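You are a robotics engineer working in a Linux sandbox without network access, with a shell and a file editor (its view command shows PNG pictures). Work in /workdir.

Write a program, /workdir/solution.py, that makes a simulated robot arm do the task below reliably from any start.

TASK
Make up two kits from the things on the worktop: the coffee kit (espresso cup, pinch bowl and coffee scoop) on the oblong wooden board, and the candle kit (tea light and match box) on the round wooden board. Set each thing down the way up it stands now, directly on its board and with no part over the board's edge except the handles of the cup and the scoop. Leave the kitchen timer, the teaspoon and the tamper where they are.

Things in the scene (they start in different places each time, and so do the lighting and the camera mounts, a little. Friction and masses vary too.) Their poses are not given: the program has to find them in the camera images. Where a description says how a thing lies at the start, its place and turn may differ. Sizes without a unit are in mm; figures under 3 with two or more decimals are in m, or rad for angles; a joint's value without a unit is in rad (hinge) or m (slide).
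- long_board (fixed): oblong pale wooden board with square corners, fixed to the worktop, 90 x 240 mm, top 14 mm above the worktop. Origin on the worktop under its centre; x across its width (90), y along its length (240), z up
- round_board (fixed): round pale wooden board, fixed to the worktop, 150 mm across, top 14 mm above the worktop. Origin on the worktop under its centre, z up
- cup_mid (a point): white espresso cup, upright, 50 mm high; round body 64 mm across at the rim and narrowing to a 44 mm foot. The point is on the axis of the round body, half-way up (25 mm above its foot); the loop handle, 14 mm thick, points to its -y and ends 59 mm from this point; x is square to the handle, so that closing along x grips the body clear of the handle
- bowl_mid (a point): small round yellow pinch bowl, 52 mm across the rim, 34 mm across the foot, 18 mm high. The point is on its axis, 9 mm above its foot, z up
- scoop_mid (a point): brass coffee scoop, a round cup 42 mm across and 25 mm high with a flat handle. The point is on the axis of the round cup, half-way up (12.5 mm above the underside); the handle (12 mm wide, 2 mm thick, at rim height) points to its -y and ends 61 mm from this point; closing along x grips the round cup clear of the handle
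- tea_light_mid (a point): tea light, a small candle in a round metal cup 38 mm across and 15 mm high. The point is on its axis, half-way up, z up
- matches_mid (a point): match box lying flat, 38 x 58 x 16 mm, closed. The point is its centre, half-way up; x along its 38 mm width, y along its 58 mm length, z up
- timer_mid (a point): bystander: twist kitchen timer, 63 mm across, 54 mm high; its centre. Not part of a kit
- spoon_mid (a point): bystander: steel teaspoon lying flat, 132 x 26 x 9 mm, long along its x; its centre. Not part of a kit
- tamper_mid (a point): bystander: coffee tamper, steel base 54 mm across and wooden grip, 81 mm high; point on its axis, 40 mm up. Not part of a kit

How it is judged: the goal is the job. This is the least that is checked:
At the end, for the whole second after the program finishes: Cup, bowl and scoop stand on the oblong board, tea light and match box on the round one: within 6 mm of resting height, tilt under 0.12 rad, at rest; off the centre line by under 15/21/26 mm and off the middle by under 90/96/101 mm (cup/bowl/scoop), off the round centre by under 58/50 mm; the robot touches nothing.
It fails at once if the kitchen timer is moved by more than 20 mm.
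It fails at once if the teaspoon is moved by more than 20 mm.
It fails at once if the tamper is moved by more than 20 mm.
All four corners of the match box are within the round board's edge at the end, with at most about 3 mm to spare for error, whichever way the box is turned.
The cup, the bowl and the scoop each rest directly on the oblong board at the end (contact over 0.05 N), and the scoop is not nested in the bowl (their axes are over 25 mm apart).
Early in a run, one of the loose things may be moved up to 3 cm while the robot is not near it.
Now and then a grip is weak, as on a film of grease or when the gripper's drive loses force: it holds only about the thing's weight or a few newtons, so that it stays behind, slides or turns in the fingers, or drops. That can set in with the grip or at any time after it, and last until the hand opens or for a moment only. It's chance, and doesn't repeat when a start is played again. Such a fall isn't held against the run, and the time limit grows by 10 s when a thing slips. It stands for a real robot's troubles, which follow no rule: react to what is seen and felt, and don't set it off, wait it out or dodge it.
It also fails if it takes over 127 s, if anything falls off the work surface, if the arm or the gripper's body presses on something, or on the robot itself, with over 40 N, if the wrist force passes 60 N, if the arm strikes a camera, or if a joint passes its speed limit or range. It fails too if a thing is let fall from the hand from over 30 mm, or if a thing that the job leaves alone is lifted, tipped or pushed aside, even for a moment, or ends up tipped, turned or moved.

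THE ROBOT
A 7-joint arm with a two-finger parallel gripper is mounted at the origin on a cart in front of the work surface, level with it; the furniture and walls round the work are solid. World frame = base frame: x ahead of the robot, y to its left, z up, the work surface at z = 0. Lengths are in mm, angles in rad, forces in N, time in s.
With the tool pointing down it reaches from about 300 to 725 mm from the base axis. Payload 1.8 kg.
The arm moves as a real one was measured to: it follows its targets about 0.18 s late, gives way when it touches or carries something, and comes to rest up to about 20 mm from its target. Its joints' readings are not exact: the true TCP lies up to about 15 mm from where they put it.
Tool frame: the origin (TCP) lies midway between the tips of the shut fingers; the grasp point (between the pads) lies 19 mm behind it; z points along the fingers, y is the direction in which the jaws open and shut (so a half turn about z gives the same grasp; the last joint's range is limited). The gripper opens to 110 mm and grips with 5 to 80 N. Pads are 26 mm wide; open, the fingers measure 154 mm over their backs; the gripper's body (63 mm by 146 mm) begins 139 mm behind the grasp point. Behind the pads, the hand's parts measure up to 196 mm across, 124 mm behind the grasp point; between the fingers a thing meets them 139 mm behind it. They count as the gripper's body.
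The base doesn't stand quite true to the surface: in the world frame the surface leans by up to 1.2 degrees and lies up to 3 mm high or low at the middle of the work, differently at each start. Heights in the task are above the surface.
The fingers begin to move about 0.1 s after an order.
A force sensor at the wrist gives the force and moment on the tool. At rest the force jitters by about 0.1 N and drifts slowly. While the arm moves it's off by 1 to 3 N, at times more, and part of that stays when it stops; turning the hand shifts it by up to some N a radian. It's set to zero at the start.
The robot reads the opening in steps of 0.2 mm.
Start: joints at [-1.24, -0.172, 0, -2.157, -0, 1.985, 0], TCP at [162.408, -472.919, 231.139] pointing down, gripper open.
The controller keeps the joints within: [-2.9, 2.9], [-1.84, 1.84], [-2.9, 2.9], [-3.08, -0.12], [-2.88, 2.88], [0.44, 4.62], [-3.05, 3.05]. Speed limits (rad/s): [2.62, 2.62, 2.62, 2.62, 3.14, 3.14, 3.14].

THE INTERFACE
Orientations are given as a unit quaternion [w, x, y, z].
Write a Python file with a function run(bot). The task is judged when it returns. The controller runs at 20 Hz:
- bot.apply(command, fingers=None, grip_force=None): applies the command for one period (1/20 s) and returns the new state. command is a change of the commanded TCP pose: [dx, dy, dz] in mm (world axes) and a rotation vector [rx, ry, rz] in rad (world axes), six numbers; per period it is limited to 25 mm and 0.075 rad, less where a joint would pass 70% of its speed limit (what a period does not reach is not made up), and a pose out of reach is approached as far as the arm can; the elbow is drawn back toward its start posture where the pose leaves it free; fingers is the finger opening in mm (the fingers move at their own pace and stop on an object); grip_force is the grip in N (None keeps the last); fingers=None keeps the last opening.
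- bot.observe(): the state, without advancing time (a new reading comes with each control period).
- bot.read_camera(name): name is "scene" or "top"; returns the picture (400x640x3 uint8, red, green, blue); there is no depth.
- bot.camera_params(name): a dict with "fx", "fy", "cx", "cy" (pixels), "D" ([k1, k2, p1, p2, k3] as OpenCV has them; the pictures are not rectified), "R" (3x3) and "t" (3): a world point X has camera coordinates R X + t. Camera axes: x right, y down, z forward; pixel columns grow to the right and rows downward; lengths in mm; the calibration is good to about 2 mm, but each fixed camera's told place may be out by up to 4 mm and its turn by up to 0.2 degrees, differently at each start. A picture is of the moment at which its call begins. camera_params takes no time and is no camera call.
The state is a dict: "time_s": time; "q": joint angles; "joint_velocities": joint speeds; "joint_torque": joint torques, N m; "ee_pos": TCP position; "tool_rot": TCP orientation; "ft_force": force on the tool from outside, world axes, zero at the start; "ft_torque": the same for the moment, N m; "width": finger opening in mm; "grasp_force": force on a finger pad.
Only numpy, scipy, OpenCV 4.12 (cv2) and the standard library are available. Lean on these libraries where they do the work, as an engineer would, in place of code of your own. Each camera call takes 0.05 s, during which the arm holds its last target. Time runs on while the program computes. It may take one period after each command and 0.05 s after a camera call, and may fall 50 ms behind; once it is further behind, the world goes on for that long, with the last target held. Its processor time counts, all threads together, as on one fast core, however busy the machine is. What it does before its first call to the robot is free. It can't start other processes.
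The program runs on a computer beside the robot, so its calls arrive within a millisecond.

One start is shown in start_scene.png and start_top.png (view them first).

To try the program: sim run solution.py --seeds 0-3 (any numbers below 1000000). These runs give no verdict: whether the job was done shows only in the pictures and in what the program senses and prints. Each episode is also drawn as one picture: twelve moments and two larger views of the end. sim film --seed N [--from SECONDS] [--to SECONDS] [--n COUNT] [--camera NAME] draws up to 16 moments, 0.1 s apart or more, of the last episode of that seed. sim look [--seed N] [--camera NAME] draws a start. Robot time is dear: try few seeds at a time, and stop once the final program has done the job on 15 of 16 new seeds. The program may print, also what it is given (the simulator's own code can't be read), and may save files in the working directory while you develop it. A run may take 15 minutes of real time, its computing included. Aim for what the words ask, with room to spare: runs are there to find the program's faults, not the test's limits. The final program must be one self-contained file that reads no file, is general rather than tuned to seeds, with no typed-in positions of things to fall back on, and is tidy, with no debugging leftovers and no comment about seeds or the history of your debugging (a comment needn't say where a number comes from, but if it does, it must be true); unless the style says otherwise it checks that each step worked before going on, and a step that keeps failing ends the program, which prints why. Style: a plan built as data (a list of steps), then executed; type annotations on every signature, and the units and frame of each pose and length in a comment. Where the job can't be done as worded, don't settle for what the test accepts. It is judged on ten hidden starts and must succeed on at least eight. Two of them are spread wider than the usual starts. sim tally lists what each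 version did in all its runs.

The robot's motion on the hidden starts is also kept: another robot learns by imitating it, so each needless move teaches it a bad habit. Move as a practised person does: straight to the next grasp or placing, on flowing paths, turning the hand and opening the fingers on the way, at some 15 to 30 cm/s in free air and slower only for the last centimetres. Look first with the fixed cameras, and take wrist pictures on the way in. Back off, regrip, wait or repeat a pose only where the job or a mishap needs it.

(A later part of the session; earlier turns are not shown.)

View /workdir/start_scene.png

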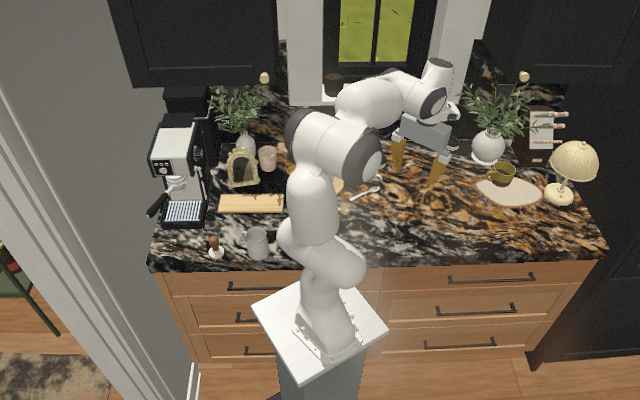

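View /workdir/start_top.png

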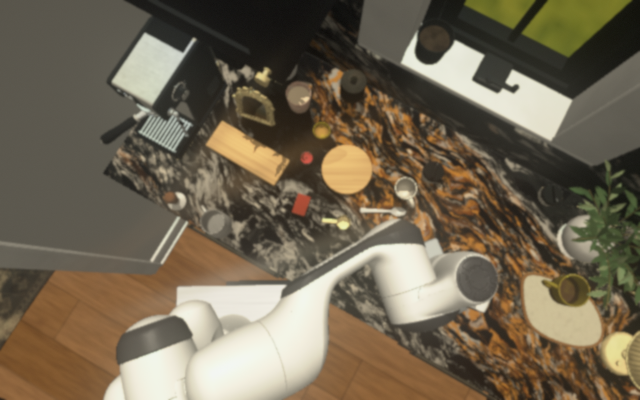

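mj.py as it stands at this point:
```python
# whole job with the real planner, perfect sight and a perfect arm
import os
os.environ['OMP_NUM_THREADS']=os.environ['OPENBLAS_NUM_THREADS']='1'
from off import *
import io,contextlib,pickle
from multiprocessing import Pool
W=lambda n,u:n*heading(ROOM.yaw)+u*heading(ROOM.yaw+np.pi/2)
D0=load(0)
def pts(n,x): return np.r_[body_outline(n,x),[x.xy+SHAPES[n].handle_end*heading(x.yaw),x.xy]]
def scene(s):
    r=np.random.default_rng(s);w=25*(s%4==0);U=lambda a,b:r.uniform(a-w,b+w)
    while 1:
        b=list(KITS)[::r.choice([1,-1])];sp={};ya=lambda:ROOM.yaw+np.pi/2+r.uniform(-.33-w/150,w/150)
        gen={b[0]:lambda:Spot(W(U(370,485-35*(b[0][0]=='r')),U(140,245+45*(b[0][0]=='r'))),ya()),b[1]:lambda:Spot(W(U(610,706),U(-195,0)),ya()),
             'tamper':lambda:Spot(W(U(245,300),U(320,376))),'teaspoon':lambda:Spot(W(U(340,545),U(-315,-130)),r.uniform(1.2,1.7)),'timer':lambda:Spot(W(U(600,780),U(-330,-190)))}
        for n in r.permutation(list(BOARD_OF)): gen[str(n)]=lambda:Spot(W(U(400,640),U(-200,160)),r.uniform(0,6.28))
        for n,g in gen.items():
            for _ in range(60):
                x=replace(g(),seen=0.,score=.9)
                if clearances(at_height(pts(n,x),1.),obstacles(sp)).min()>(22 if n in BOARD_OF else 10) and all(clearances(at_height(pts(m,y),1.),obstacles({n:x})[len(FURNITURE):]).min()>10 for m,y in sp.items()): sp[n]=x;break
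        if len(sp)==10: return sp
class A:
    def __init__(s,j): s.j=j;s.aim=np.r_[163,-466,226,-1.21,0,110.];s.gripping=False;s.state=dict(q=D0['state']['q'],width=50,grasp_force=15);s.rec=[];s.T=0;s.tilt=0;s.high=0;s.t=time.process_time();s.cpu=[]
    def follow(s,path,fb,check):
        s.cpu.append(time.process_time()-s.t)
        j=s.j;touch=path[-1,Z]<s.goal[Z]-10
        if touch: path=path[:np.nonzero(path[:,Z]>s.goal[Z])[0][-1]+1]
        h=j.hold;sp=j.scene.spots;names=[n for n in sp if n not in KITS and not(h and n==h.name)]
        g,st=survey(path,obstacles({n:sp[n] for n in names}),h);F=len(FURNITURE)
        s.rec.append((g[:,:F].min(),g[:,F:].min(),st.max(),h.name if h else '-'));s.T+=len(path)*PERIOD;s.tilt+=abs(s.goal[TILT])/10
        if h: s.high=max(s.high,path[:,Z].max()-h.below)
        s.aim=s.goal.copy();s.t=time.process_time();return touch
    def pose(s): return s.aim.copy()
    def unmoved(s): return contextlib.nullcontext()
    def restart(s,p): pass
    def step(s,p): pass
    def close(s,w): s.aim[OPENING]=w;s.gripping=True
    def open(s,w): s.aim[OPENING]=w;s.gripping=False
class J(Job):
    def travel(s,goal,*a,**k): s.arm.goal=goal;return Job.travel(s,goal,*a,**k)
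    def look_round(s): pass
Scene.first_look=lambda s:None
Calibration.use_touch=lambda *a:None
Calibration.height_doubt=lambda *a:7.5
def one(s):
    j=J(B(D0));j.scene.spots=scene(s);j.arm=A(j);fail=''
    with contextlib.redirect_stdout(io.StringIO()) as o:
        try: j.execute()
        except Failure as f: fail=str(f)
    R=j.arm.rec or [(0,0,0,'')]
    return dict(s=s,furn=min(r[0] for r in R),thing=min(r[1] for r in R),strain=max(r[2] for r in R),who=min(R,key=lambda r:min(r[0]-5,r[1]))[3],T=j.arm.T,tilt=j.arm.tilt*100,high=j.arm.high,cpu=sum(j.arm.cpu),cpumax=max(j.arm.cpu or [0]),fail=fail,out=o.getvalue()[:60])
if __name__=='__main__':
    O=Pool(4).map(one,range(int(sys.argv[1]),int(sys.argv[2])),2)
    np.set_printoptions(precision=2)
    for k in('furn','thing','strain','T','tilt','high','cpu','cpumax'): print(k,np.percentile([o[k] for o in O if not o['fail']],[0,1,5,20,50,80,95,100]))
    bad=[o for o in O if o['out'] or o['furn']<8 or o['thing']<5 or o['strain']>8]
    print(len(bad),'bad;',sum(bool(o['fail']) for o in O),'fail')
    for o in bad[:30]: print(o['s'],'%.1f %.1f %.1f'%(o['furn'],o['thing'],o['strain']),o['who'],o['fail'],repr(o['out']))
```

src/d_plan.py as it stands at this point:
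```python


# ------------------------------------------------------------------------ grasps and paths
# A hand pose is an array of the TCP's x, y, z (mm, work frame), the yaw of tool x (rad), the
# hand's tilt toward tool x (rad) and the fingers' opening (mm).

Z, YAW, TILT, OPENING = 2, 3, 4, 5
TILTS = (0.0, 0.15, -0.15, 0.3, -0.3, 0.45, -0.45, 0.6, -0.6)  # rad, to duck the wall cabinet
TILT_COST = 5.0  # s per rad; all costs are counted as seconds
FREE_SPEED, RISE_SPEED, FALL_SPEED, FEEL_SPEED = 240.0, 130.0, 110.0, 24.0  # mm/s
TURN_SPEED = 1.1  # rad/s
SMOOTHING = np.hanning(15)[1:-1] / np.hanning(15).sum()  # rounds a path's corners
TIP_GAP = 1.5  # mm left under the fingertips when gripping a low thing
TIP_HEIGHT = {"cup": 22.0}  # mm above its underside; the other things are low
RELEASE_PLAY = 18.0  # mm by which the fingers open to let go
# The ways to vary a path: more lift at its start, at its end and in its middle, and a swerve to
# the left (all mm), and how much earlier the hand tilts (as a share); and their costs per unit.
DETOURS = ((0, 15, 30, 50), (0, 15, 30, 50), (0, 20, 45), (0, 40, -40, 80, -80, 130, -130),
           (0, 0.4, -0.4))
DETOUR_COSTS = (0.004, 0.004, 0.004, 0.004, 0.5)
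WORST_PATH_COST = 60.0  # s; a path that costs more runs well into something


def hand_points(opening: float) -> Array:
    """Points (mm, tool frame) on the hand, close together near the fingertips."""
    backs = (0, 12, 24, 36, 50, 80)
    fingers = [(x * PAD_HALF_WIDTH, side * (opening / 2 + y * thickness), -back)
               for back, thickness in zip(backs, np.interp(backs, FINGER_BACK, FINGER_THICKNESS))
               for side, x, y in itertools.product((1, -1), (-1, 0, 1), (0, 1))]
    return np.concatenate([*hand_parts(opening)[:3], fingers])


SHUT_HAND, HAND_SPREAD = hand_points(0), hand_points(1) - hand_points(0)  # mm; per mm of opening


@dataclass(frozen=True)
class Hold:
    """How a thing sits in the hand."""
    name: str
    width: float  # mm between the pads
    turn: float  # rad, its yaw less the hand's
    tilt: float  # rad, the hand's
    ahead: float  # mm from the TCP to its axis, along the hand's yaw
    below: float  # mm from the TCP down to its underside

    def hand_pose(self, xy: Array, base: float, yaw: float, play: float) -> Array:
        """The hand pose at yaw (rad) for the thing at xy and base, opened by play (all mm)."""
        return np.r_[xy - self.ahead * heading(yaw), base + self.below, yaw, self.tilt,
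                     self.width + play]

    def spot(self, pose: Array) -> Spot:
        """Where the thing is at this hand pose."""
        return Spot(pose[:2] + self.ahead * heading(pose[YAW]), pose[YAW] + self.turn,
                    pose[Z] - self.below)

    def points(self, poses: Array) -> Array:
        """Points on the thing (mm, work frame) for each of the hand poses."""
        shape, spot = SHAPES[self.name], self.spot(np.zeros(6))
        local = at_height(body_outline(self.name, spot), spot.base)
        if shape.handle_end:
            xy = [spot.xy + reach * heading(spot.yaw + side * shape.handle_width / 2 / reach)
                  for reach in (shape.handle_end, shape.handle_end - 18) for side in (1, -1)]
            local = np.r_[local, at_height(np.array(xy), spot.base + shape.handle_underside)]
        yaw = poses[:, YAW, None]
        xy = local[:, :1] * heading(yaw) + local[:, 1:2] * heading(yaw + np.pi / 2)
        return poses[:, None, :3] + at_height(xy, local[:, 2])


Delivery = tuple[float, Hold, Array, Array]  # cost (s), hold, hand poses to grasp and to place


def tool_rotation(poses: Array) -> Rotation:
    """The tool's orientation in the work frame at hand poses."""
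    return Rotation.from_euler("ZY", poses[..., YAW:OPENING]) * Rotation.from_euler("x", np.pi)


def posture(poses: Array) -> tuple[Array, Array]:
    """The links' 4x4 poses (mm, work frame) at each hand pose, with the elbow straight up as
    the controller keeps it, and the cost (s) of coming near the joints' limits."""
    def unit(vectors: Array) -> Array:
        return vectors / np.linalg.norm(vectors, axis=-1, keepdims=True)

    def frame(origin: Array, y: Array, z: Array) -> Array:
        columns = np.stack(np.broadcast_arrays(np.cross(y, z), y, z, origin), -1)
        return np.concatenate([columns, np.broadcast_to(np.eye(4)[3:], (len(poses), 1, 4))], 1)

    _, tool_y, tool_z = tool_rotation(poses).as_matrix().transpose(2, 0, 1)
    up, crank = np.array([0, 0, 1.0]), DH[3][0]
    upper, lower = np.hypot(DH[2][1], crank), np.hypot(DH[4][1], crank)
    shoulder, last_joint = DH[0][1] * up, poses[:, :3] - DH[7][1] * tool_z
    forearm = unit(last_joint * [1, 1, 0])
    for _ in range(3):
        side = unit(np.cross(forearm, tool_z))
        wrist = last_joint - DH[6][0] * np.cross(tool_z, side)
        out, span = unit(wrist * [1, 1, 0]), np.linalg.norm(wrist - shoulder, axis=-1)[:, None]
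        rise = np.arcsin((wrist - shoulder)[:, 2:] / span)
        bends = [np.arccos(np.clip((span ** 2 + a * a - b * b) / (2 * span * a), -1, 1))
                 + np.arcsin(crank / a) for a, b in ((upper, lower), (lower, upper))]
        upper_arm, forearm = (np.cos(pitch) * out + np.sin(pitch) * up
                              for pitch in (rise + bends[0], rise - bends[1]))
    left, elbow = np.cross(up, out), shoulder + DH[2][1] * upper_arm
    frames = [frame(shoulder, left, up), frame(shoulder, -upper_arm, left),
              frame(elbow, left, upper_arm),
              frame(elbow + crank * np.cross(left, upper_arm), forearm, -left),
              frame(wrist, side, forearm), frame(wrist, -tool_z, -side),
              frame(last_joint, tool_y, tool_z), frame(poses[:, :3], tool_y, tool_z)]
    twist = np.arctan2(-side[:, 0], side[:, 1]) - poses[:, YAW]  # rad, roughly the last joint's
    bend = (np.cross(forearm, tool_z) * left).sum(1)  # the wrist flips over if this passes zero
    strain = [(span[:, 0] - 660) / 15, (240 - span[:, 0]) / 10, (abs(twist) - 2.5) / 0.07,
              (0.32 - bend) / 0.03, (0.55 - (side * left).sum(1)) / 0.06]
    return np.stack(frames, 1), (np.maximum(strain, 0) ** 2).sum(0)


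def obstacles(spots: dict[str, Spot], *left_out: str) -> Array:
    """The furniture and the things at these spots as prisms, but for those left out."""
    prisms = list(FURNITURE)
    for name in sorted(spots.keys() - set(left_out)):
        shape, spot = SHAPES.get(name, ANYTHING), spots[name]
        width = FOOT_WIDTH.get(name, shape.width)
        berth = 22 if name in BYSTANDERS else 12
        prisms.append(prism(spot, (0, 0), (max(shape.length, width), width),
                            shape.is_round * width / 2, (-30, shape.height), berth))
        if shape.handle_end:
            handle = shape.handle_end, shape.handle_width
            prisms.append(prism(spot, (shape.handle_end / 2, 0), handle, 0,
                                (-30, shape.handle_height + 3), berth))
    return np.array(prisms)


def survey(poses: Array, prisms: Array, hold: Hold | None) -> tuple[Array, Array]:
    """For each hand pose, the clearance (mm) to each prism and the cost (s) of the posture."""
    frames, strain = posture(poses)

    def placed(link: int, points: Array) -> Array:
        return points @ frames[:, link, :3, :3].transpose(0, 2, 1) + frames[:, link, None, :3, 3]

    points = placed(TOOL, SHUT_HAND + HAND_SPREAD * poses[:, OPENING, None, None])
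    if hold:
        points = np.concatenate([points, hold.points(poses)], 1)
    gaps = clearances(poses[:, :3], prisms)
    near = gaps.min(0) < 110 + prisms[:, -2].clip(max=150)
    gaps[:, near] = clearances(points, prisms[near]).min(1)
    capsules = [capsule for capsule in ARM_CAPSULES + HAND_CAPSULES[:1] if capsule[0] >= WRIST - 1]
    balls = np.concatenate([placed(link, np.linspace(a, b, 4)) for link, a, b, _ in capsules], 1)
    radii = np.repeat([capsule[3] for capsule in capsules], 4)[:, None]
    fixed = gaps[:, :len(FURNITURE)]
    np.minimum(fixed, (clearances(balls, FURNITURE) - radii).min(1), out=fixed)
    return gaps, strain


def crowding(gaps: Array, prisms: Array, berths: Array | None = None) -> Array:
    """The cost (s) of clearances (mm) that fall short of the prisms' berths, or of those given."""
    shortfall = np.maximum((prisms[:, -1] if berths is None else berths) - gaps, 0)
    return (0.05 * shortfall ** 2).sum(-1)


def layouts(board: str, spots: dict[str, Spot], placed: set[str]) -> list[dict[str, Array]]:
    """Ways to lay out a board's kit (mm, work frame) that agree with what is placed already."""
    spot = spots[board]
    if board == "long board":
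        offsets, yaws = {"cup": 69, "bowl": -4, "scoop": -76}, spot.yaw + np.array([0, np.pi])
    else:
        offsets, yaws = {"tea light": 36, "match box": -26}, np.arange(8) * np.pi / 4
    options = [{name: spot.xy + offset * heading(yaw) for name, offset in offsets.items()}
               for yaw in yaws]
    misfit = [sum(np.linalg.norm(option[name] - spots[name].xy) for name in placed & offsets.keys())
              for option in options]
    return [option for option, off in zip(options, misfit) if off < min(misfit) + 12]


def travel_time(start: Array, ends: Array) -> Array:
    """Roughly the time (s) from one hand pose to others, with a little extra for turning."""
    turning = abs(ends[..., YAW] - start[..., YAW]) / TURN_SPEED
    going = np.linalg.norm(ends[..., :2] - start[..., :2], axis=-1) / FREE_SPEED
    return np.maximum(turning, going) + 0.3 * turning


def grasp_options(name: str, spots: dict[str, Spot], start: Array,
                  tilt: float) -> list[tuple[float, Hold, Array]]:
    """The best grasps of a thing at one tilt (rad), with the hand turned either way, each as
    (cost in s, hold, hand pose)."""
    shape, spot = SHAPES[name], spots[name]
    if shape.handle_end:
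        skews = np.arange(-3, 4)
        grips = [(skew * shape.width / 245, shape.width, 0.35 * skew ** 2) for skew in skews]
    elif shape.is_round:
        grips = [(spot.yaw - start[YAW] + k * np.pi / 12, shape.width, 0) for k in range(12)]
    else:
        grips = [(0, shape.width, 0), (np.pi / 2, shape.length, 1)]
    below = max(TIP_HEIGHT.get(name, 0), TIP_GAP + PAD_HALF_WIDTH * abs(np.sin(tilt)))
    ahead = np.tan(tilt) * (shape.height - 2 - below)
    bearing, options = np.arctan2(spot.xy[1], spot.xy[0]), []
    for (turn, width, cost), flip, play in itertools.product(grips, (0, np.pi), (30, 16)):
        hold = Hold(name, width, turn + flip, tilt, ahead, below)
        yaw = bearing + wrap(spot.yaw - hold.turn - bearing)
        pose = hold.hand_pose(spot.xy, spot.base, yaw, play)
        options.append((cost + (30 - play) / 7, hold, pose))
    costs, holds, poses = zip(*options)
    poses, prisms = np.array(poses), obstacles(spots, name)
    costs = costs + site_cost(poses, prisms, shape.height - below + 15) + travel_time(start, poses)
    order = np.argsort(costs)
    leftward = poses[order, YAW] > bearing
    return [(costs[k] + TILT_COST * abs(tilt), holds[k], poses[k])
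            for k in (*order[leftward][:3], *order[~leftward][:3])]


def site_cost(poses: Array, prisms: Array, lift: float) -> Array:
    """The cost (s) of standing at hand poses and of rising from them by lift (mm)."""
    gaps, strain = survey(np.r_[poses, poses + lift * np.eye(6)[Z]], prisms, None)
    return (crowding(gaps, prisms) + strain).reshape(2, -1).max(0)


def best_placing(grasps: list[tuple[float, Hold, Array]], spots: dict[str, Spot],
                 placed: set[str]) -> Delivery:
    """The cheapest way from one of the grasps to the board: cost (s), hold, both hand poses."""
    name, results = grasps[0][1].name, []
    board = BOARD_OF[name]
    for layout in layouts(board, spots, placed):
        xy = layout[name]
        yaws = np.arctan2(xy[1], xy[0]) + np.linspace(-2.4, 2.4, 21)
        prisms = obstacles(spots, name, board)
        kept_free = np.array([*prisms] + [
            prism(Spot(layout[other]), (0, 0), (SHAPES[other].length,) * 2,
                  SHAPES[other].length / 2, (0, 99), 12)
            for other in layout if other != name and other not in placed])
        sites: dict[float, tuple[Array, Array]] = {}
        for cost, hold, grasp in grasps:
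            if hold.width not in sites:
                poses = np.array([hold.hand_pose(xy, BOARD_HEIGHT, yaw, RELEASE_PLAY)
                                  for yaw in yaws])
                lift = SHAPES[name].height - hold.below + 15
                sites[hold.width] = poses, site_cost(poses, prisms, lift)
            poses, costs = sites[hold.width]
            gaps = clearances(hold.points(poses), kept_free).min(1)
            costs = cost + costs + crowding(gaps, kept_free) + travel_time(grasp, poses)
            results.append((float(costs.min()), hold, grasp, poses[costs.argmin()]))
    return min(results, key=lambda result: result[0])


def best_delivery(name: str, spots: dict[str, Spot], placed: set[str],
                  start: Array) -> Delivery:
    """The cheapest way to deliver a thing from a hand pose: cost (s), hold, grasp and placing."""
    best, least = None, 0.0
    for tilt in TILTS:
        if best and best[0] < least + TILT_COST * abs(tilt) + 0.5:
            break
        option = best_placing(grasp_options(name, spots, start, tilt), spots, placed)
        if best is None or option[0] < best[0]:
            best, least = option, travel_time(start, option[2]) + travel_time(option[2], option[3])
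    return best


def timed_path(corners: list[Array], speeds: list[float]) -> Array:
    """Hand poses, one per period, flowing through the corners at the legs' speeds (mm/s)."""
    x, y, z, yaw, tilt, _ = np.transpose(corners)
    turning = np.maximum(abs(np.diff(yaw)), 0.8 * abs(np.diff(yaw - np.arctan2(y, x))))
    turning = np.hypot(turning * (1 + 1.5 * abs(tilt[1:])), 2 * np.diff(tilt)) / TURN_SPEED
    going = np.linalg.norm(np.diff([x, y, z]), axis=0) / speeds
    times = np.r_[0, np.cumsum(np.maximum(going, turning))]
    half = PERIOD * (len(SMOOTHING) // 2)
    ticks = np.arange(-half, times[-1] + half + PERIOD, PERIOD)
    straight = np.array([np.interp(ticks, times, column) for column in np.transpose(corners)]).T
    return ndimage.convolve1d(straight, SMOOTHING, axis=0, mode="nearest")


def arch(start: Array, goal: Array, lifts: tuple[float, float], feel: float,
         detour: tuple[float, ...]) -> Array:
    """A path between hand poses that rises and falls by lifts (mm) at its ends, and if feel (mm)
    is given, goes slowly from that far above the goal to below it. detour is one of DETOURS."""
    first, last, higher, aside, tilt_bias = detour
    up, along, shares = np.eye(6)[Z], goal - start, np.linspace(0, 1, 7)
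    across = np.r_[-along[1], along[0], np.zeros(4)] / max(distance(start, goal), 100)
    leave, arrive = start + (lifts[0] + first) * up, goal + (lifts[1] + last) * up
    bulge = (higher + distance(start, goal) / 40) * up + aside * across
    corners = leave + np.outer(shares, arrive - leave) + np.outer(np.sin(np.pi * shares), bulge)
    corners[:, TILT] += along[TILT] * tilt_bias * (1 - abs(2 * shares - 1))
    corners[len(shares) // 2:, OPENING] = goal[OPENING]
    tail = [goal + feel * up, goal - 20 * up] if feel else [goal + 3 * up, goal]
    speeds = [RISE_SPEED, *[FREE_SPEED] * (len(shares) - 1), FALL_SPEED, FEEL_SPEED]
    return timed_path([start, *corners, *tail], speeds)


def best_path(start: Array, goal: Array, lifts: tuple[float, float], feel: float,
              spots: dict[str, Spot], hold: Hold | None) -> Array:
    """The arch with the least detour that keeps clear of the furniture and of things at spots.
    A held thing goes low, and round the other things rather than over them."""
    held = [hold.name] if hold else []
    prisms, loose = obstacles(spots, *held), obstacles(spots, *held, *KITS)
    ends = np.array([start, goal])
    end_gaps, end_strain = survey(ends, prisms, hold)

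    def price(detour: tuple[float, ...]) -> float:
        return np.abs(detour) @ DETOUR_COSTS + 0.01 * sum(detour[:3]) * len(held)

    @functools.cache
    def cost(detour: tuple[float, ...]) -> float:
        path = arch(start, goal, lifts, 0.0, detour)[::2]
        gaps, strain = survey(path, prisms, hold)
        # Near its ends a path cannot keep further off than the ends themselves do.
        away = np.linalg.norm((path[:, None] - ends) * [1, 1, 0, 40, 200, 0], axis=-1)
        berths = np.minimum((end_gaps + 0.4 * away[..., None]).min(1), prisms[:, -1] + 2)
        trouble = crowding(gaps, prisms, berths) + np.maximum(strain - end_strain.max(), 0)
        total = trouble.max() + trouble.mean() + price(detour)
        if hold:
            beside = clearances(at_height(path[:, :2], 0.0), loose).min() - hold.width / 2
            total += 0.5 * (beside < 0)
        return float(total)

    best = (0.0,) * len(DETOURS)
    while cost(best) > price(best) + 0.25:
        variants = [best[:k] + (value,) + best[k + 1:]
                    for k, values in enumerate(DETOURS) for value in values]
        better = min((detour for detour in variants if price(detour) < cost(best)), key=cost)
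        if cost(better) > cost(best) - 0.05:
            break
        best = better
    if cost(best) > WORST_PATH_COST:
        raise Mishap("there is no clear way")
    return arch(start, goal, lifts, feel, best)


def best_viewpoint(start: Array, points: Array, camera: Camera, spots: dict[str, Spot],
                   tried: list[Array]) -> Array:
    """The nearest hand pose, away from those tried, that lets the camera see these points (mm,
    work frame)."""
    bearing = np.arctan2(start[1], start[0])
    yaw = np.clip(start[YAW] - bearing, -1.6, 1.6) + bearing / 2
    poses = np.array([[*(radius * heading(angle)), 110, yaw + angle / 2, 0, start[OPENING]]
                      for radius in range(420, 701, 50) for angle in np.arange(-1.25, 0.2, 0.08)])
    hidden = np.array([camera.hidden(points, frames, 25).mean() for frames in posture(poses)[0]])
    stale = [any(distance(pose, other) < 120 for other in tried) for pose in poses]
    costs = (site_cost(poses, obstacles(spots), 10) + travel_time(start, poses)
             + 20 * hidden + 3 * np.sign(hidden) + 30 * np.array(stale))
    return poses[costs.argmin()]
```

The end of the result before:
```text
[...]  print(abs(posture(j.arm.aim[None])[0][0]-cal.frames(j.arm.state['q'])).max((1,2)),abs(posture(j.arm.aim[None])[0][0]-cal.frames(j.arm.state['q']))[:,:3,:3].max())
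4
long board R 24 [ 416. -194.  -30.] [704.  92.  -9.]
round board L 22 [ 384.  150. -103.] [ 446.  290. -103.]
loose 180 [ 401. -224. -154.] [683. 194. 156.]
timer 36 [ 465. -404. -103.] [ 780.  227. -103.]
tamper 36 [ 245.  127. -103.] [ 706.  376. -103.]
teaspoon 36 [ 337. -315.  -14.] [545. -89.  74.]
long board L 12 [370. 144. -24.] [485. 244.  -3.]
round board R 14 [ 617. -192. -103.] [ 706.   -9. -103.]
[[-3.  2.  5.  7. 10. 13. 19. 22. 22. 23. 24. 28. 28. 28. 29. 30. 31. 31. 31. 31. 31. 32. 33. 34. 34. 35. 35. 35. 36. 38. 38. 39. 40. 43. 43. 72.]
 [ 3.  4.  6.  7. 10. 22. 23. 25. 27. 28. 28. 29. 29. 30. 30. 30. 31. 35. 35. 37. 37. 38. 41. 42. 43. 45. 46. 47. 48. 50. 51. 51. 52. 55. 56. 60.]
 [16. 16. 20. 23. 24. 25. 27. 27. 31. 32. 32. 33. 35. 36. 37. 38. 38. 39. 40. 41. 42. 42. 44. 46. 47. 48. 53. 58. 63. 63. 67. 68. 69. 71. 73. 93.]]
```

```bash
cd /workdir && sed -i 's/    def look_round(s): pass/    def look_round(s): s.scene.spots.update({n:replace(x,seen=0.) for n,x in s.scene.spots.items() if distance(x.xy,s.arm.aim)>40})/' mj.py && time python3 mj.py 0 300
```

```text
furn [-9.72 -1.07  8.97 15.3  20.69 25.53 28.34 35.01]
thing [-6.29 -5.51  0.49  6.72  7.81  8.39  8.85  8.98]
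strain [ 0.    0.    0.    0.    0.    0.    2.86 16.49]
T [21.7  22.39 22.84 24.15 25.65 27.   28.4  32.  ]
tilt [ 0.  0.  3.  3.  6. 12. 15. 24.]
high [ 33.32  34.62  44.18  55.88  60.67  78.03  87.77 127.01]
cpu [0.71 0.79 0.91 1.14 1.56 2.16 3.05 4.53]
cpumax [0.28 0.33 0.41 0.56 0.8  1.26 2.21 3.39]
45 bad; 2 fail
22 13.8 -3.9 0.0 bowl  ''
31 11.8 2.9 0.3 -  ''
32 18.1 4.9 0.0 bowl  ''
39 12.5 -1.0 0.5 -  ''
43 9.2 0.6 0.0 -  ''
60 17.2 2.8 0.0 match box  ''
61 13.4 4.6 0.0 match box  ''
70 -9.7 6.7 6.9 scoop  ''
74 14.3 2.0 0.0 match box  ''
75 29.3 8.5 0.0 - failed 4 times to reach for the tea light 'Could not reach for the tea light: there is no clear way.\nCo'
76 15.1 8.2 16.5 -  ''
78 12.8 2.5 0.5 -  ''
102 14.9 -5.5 0.0 bowl  ''
111 13.5 8.4 12.6 -  ''
115 14.8 -0.3 0.0 cup  ''
119 16.6 6.5 11.7 -  ''
127 22.6 6.9 0.0 - failed 4 times to carry the scoop 'Could not carry the scoop: there is no clear way.\nCould not '
128 17.1 3.1 0.0 cup  ''
130 14.8 0.1 0.0 cup  ''
140 16.1 1.4 0.0 cup  ''
162 13.2 2.6 0.0 cup  ''
164 12.1 -0.9 0.0 cup  ''
165 -1.0 6.7 0.0 -  ''
169 18.4 1.9 0.0 -  ''
171 7.2 -5.6 0.0 bowl  ''
177 11.8 -6.3 0.0 bowl  ''
192 11.5 -1.1 0.0 cup  ''
211 16.3 7.6 11.6 -  ''
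219 -7.4 7.7 0.0 -  ''
220 0.6 7.2 0.5 -  ''

real	2m17.329s
user	8m54.417s
sys	0m2.116s
```

```bash
cd /workdir && cp -r src src_bak && cat > ed.py <<'E'
def sub(f,*pairs):
    s=open('src/'+f).read()
    for a,b in pairs:
        assert s.count(a)==1,(f,a,s.count(a))
        s=s.replace(a,b)
    open('src/'+f,'w').write(s)
E
python3 - <<'E'
from ed import sub
sub('d_plan.py',
('''def grasp_options(''','''def hurdle(name: str, xy: Array, toward: Array, prisms: Array) -> float:
    """The height (mm) to which a thing at xy has to rise there, to get over what stands close by
    on its way toward another point (both mm, work frame)."""
    steps, things = np.array([[20], [50], [80], [110]]), prisms[len(FURNITURE):]
    way = xy + steps * (toward[:2] - xy) / max(distance(toward, xy), 110)
    in_the_way = clearances(at_height(way, 0.0), things) < SHAPES[name].length / 2 + 20
    return float(((things[:, -2] + 22 - 0.3 * steps) * in_the_way).max(initial=0))


def grasp_options('''),
('''    costs = costs + site_cost(poses, prisms, shape.height - below + 15) + travel_time(start, poses)
''','''    lift = max(shape.height - below + 15, *(hurdle(name, spot.xy, toward, prisms) - spot.base
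                                            for toward in (start, spots[BOARD_OF[name]].xy)))
    costs = costs + site_cost(poses, prisms, lift) + travel_time(start, poses)
'''),
('''                lift = SHAPES[name].height - hold.below + 15
''','''                lift = max(SHAPES[name].height - hold.below + 15,
                           hurdle(name, xy, grasp, prisms) - BOARD_HEIGHT)
'''))
E
time python3 mj.py 0 300
```

```text
furn [-9.72 -1.01  8.88 15.33 20.88 25.57 28.47 35.01]
thing [-6.29 -5.19  1.33  6.72  7.8   8.43  8.88  8.98]
strain [ 0.    0.    0.    0.    0.    0.    3.67 16.49]
T [21.5  22.4  23.   24.2  25.65 27.01 28.4  32.  ]
tilt [ 0.  0.  3.  3.  6. 12. 15. 24.]
high [ 34.03  34.99  44.06  55.41  60.42  78.02  87.33 127.01]
cpu [0.94 1.12 1.26 1.54 2.02 2.59 3.49 5.88]
cpumax [0.39 0.47 0.59 0.72 1.05 1.6  2.45 4.53]
44 bad; 0 fail
22 8.2 -2.8 0.0 bowl  ''
31 11.8 2.9 0.3 -  ''
32 18.1 4.9 0.0 bowl  ''
43 9.2 0.6 0.0 -  ''
60 17.2 2.8 0.0 match box  ''
70 -9.7 6.7 6.9 scoop  ''
74 14.3 2.0 0.0 match box  ''
75 3.6 8.5 0.0 -  ''
76 15.1 7.0 16.5 -  ''
78 12.8 2.6 0.0 bowl  ''
111 13.5 8.4 12.6 -  ''
115 14.8 -0.3 0.0 cup  ''
119 16.6 6.5 11.7 -  ''
128 17.1 3.1 0.0 cup  ''
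130 14.8 0.1 1.5 cup  ''
133 3.1 7.7 0.0 -  ''
140 16.1 1.4 0.0 cup  ''
162 13.2 2.6 0.0 cup  ''
164 12.1 -0.9 0.0 cup  ''
165 -1.0 6.7 0.0 -  ''
169 18.4 1.9 0.0 -  ''
171 7.2 -5.6 0.0 bowl  ''
177 11.8 -6.3 0.0 bowl  ''
192 11.5 -1.1 0.0 cup  ''
194 17.1 0.7 0.0 -  ''
211 16.3 7.6 11.6 -  ''
219 -7.4 7.7 0.0 -  ''
220 0.6 7.2 0.5 -  ''
224 20.1 3.9 0.0 -  ''
225 0.3 7.3 0.0 bowl  ''

real	2m48.989s
user	10m58.291s
sys	0m2.452s
```

```bash
cd /workdir && sed -i "s/h.name if h else '-'));/h.name if h else '-',path,dict(sp),h,g));/" mj.py && cat > mp.py <<'E'
from mj import *
import mj
np.set_printoptions(precision=2)
ims=[]
for s in map(int,sys.argv[1:]):
    j=J(B(D0));j.scene.spots=scene(s);j.arm=A(j)
    try: j.execute()
    except Failure as f: print(f)
    r=min(j.arm.rec,key=lambda r:min(r[0]-5,r[1],14-r[2]));path,sp,h,g=r[4:]
    im=np.full((450,600,3),255,np.uint8);px=lambda xy:np.int32((in_frame_of(ROOM,xy)[...,::-1]*-1+[420,800])*.82)
    for p in obstacles(sp,*([h.name] if h else [])):
        a=np.linspace(0,6.28,40);loc=np.sign(heading(a))*(p[3:5]-p[5])+p[5]*heading(a)
        cv2.polylines(im,[px(p[:2]+loc@[heading(p[2]),heading(p[2]+np.pi/2)])],True,(0,0,0) if p[6]<100 else (255,100,0))
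    for q in path: cv2.circle(im,px(q[:2]),1,(0,150,0))
    F=len(FURNITURE);k=g[:,F:].min(1).argmin();kf=g[:,:F].min(1).argmin()
    for kk,c in((k,(0,0,255)),(kf,(255,0,255))):
        q=path[kk];cv2.circle(im,px(q[:2]),4,c);cv2.line(im,px(q[:2]+30*heading(q[3]+np.pi/2)),px(q[:2]-30*heading(q[3]+np.pi/2)),c)
    for f in posture(path)[0]: cv2.circle(im,px(f[6,:2,3]),1,(255,100,0))
    cv2.putText(im,'%d %s f%.0f(#%d z%.0f) t%.0f(z%.0f) s%.0f'%(s,r[3],r[0],g[kf,:F].argmin(),path[kf,2],r[1],path[k,2],r[2]),(3,405),0,.5,(0,0,255))
    cv2.putText(im,'%s'%path[0],(3,425),0,.45,(0,0,0));cv2.putText(im,'%s'%path[-1],(3,443),0,.45,(0,0,0));ims.append(im)
ims=(ims+[im*0]*12)[:12]
cv2.imwrite('m.png',np.vstack([np.hstack(ims[k:k+3]) for k in range(0,12,3)]))
E
python3 mp.py 22 43 60 70 115 130 165 171 177 219 76 194
```

View /workdir/m.png

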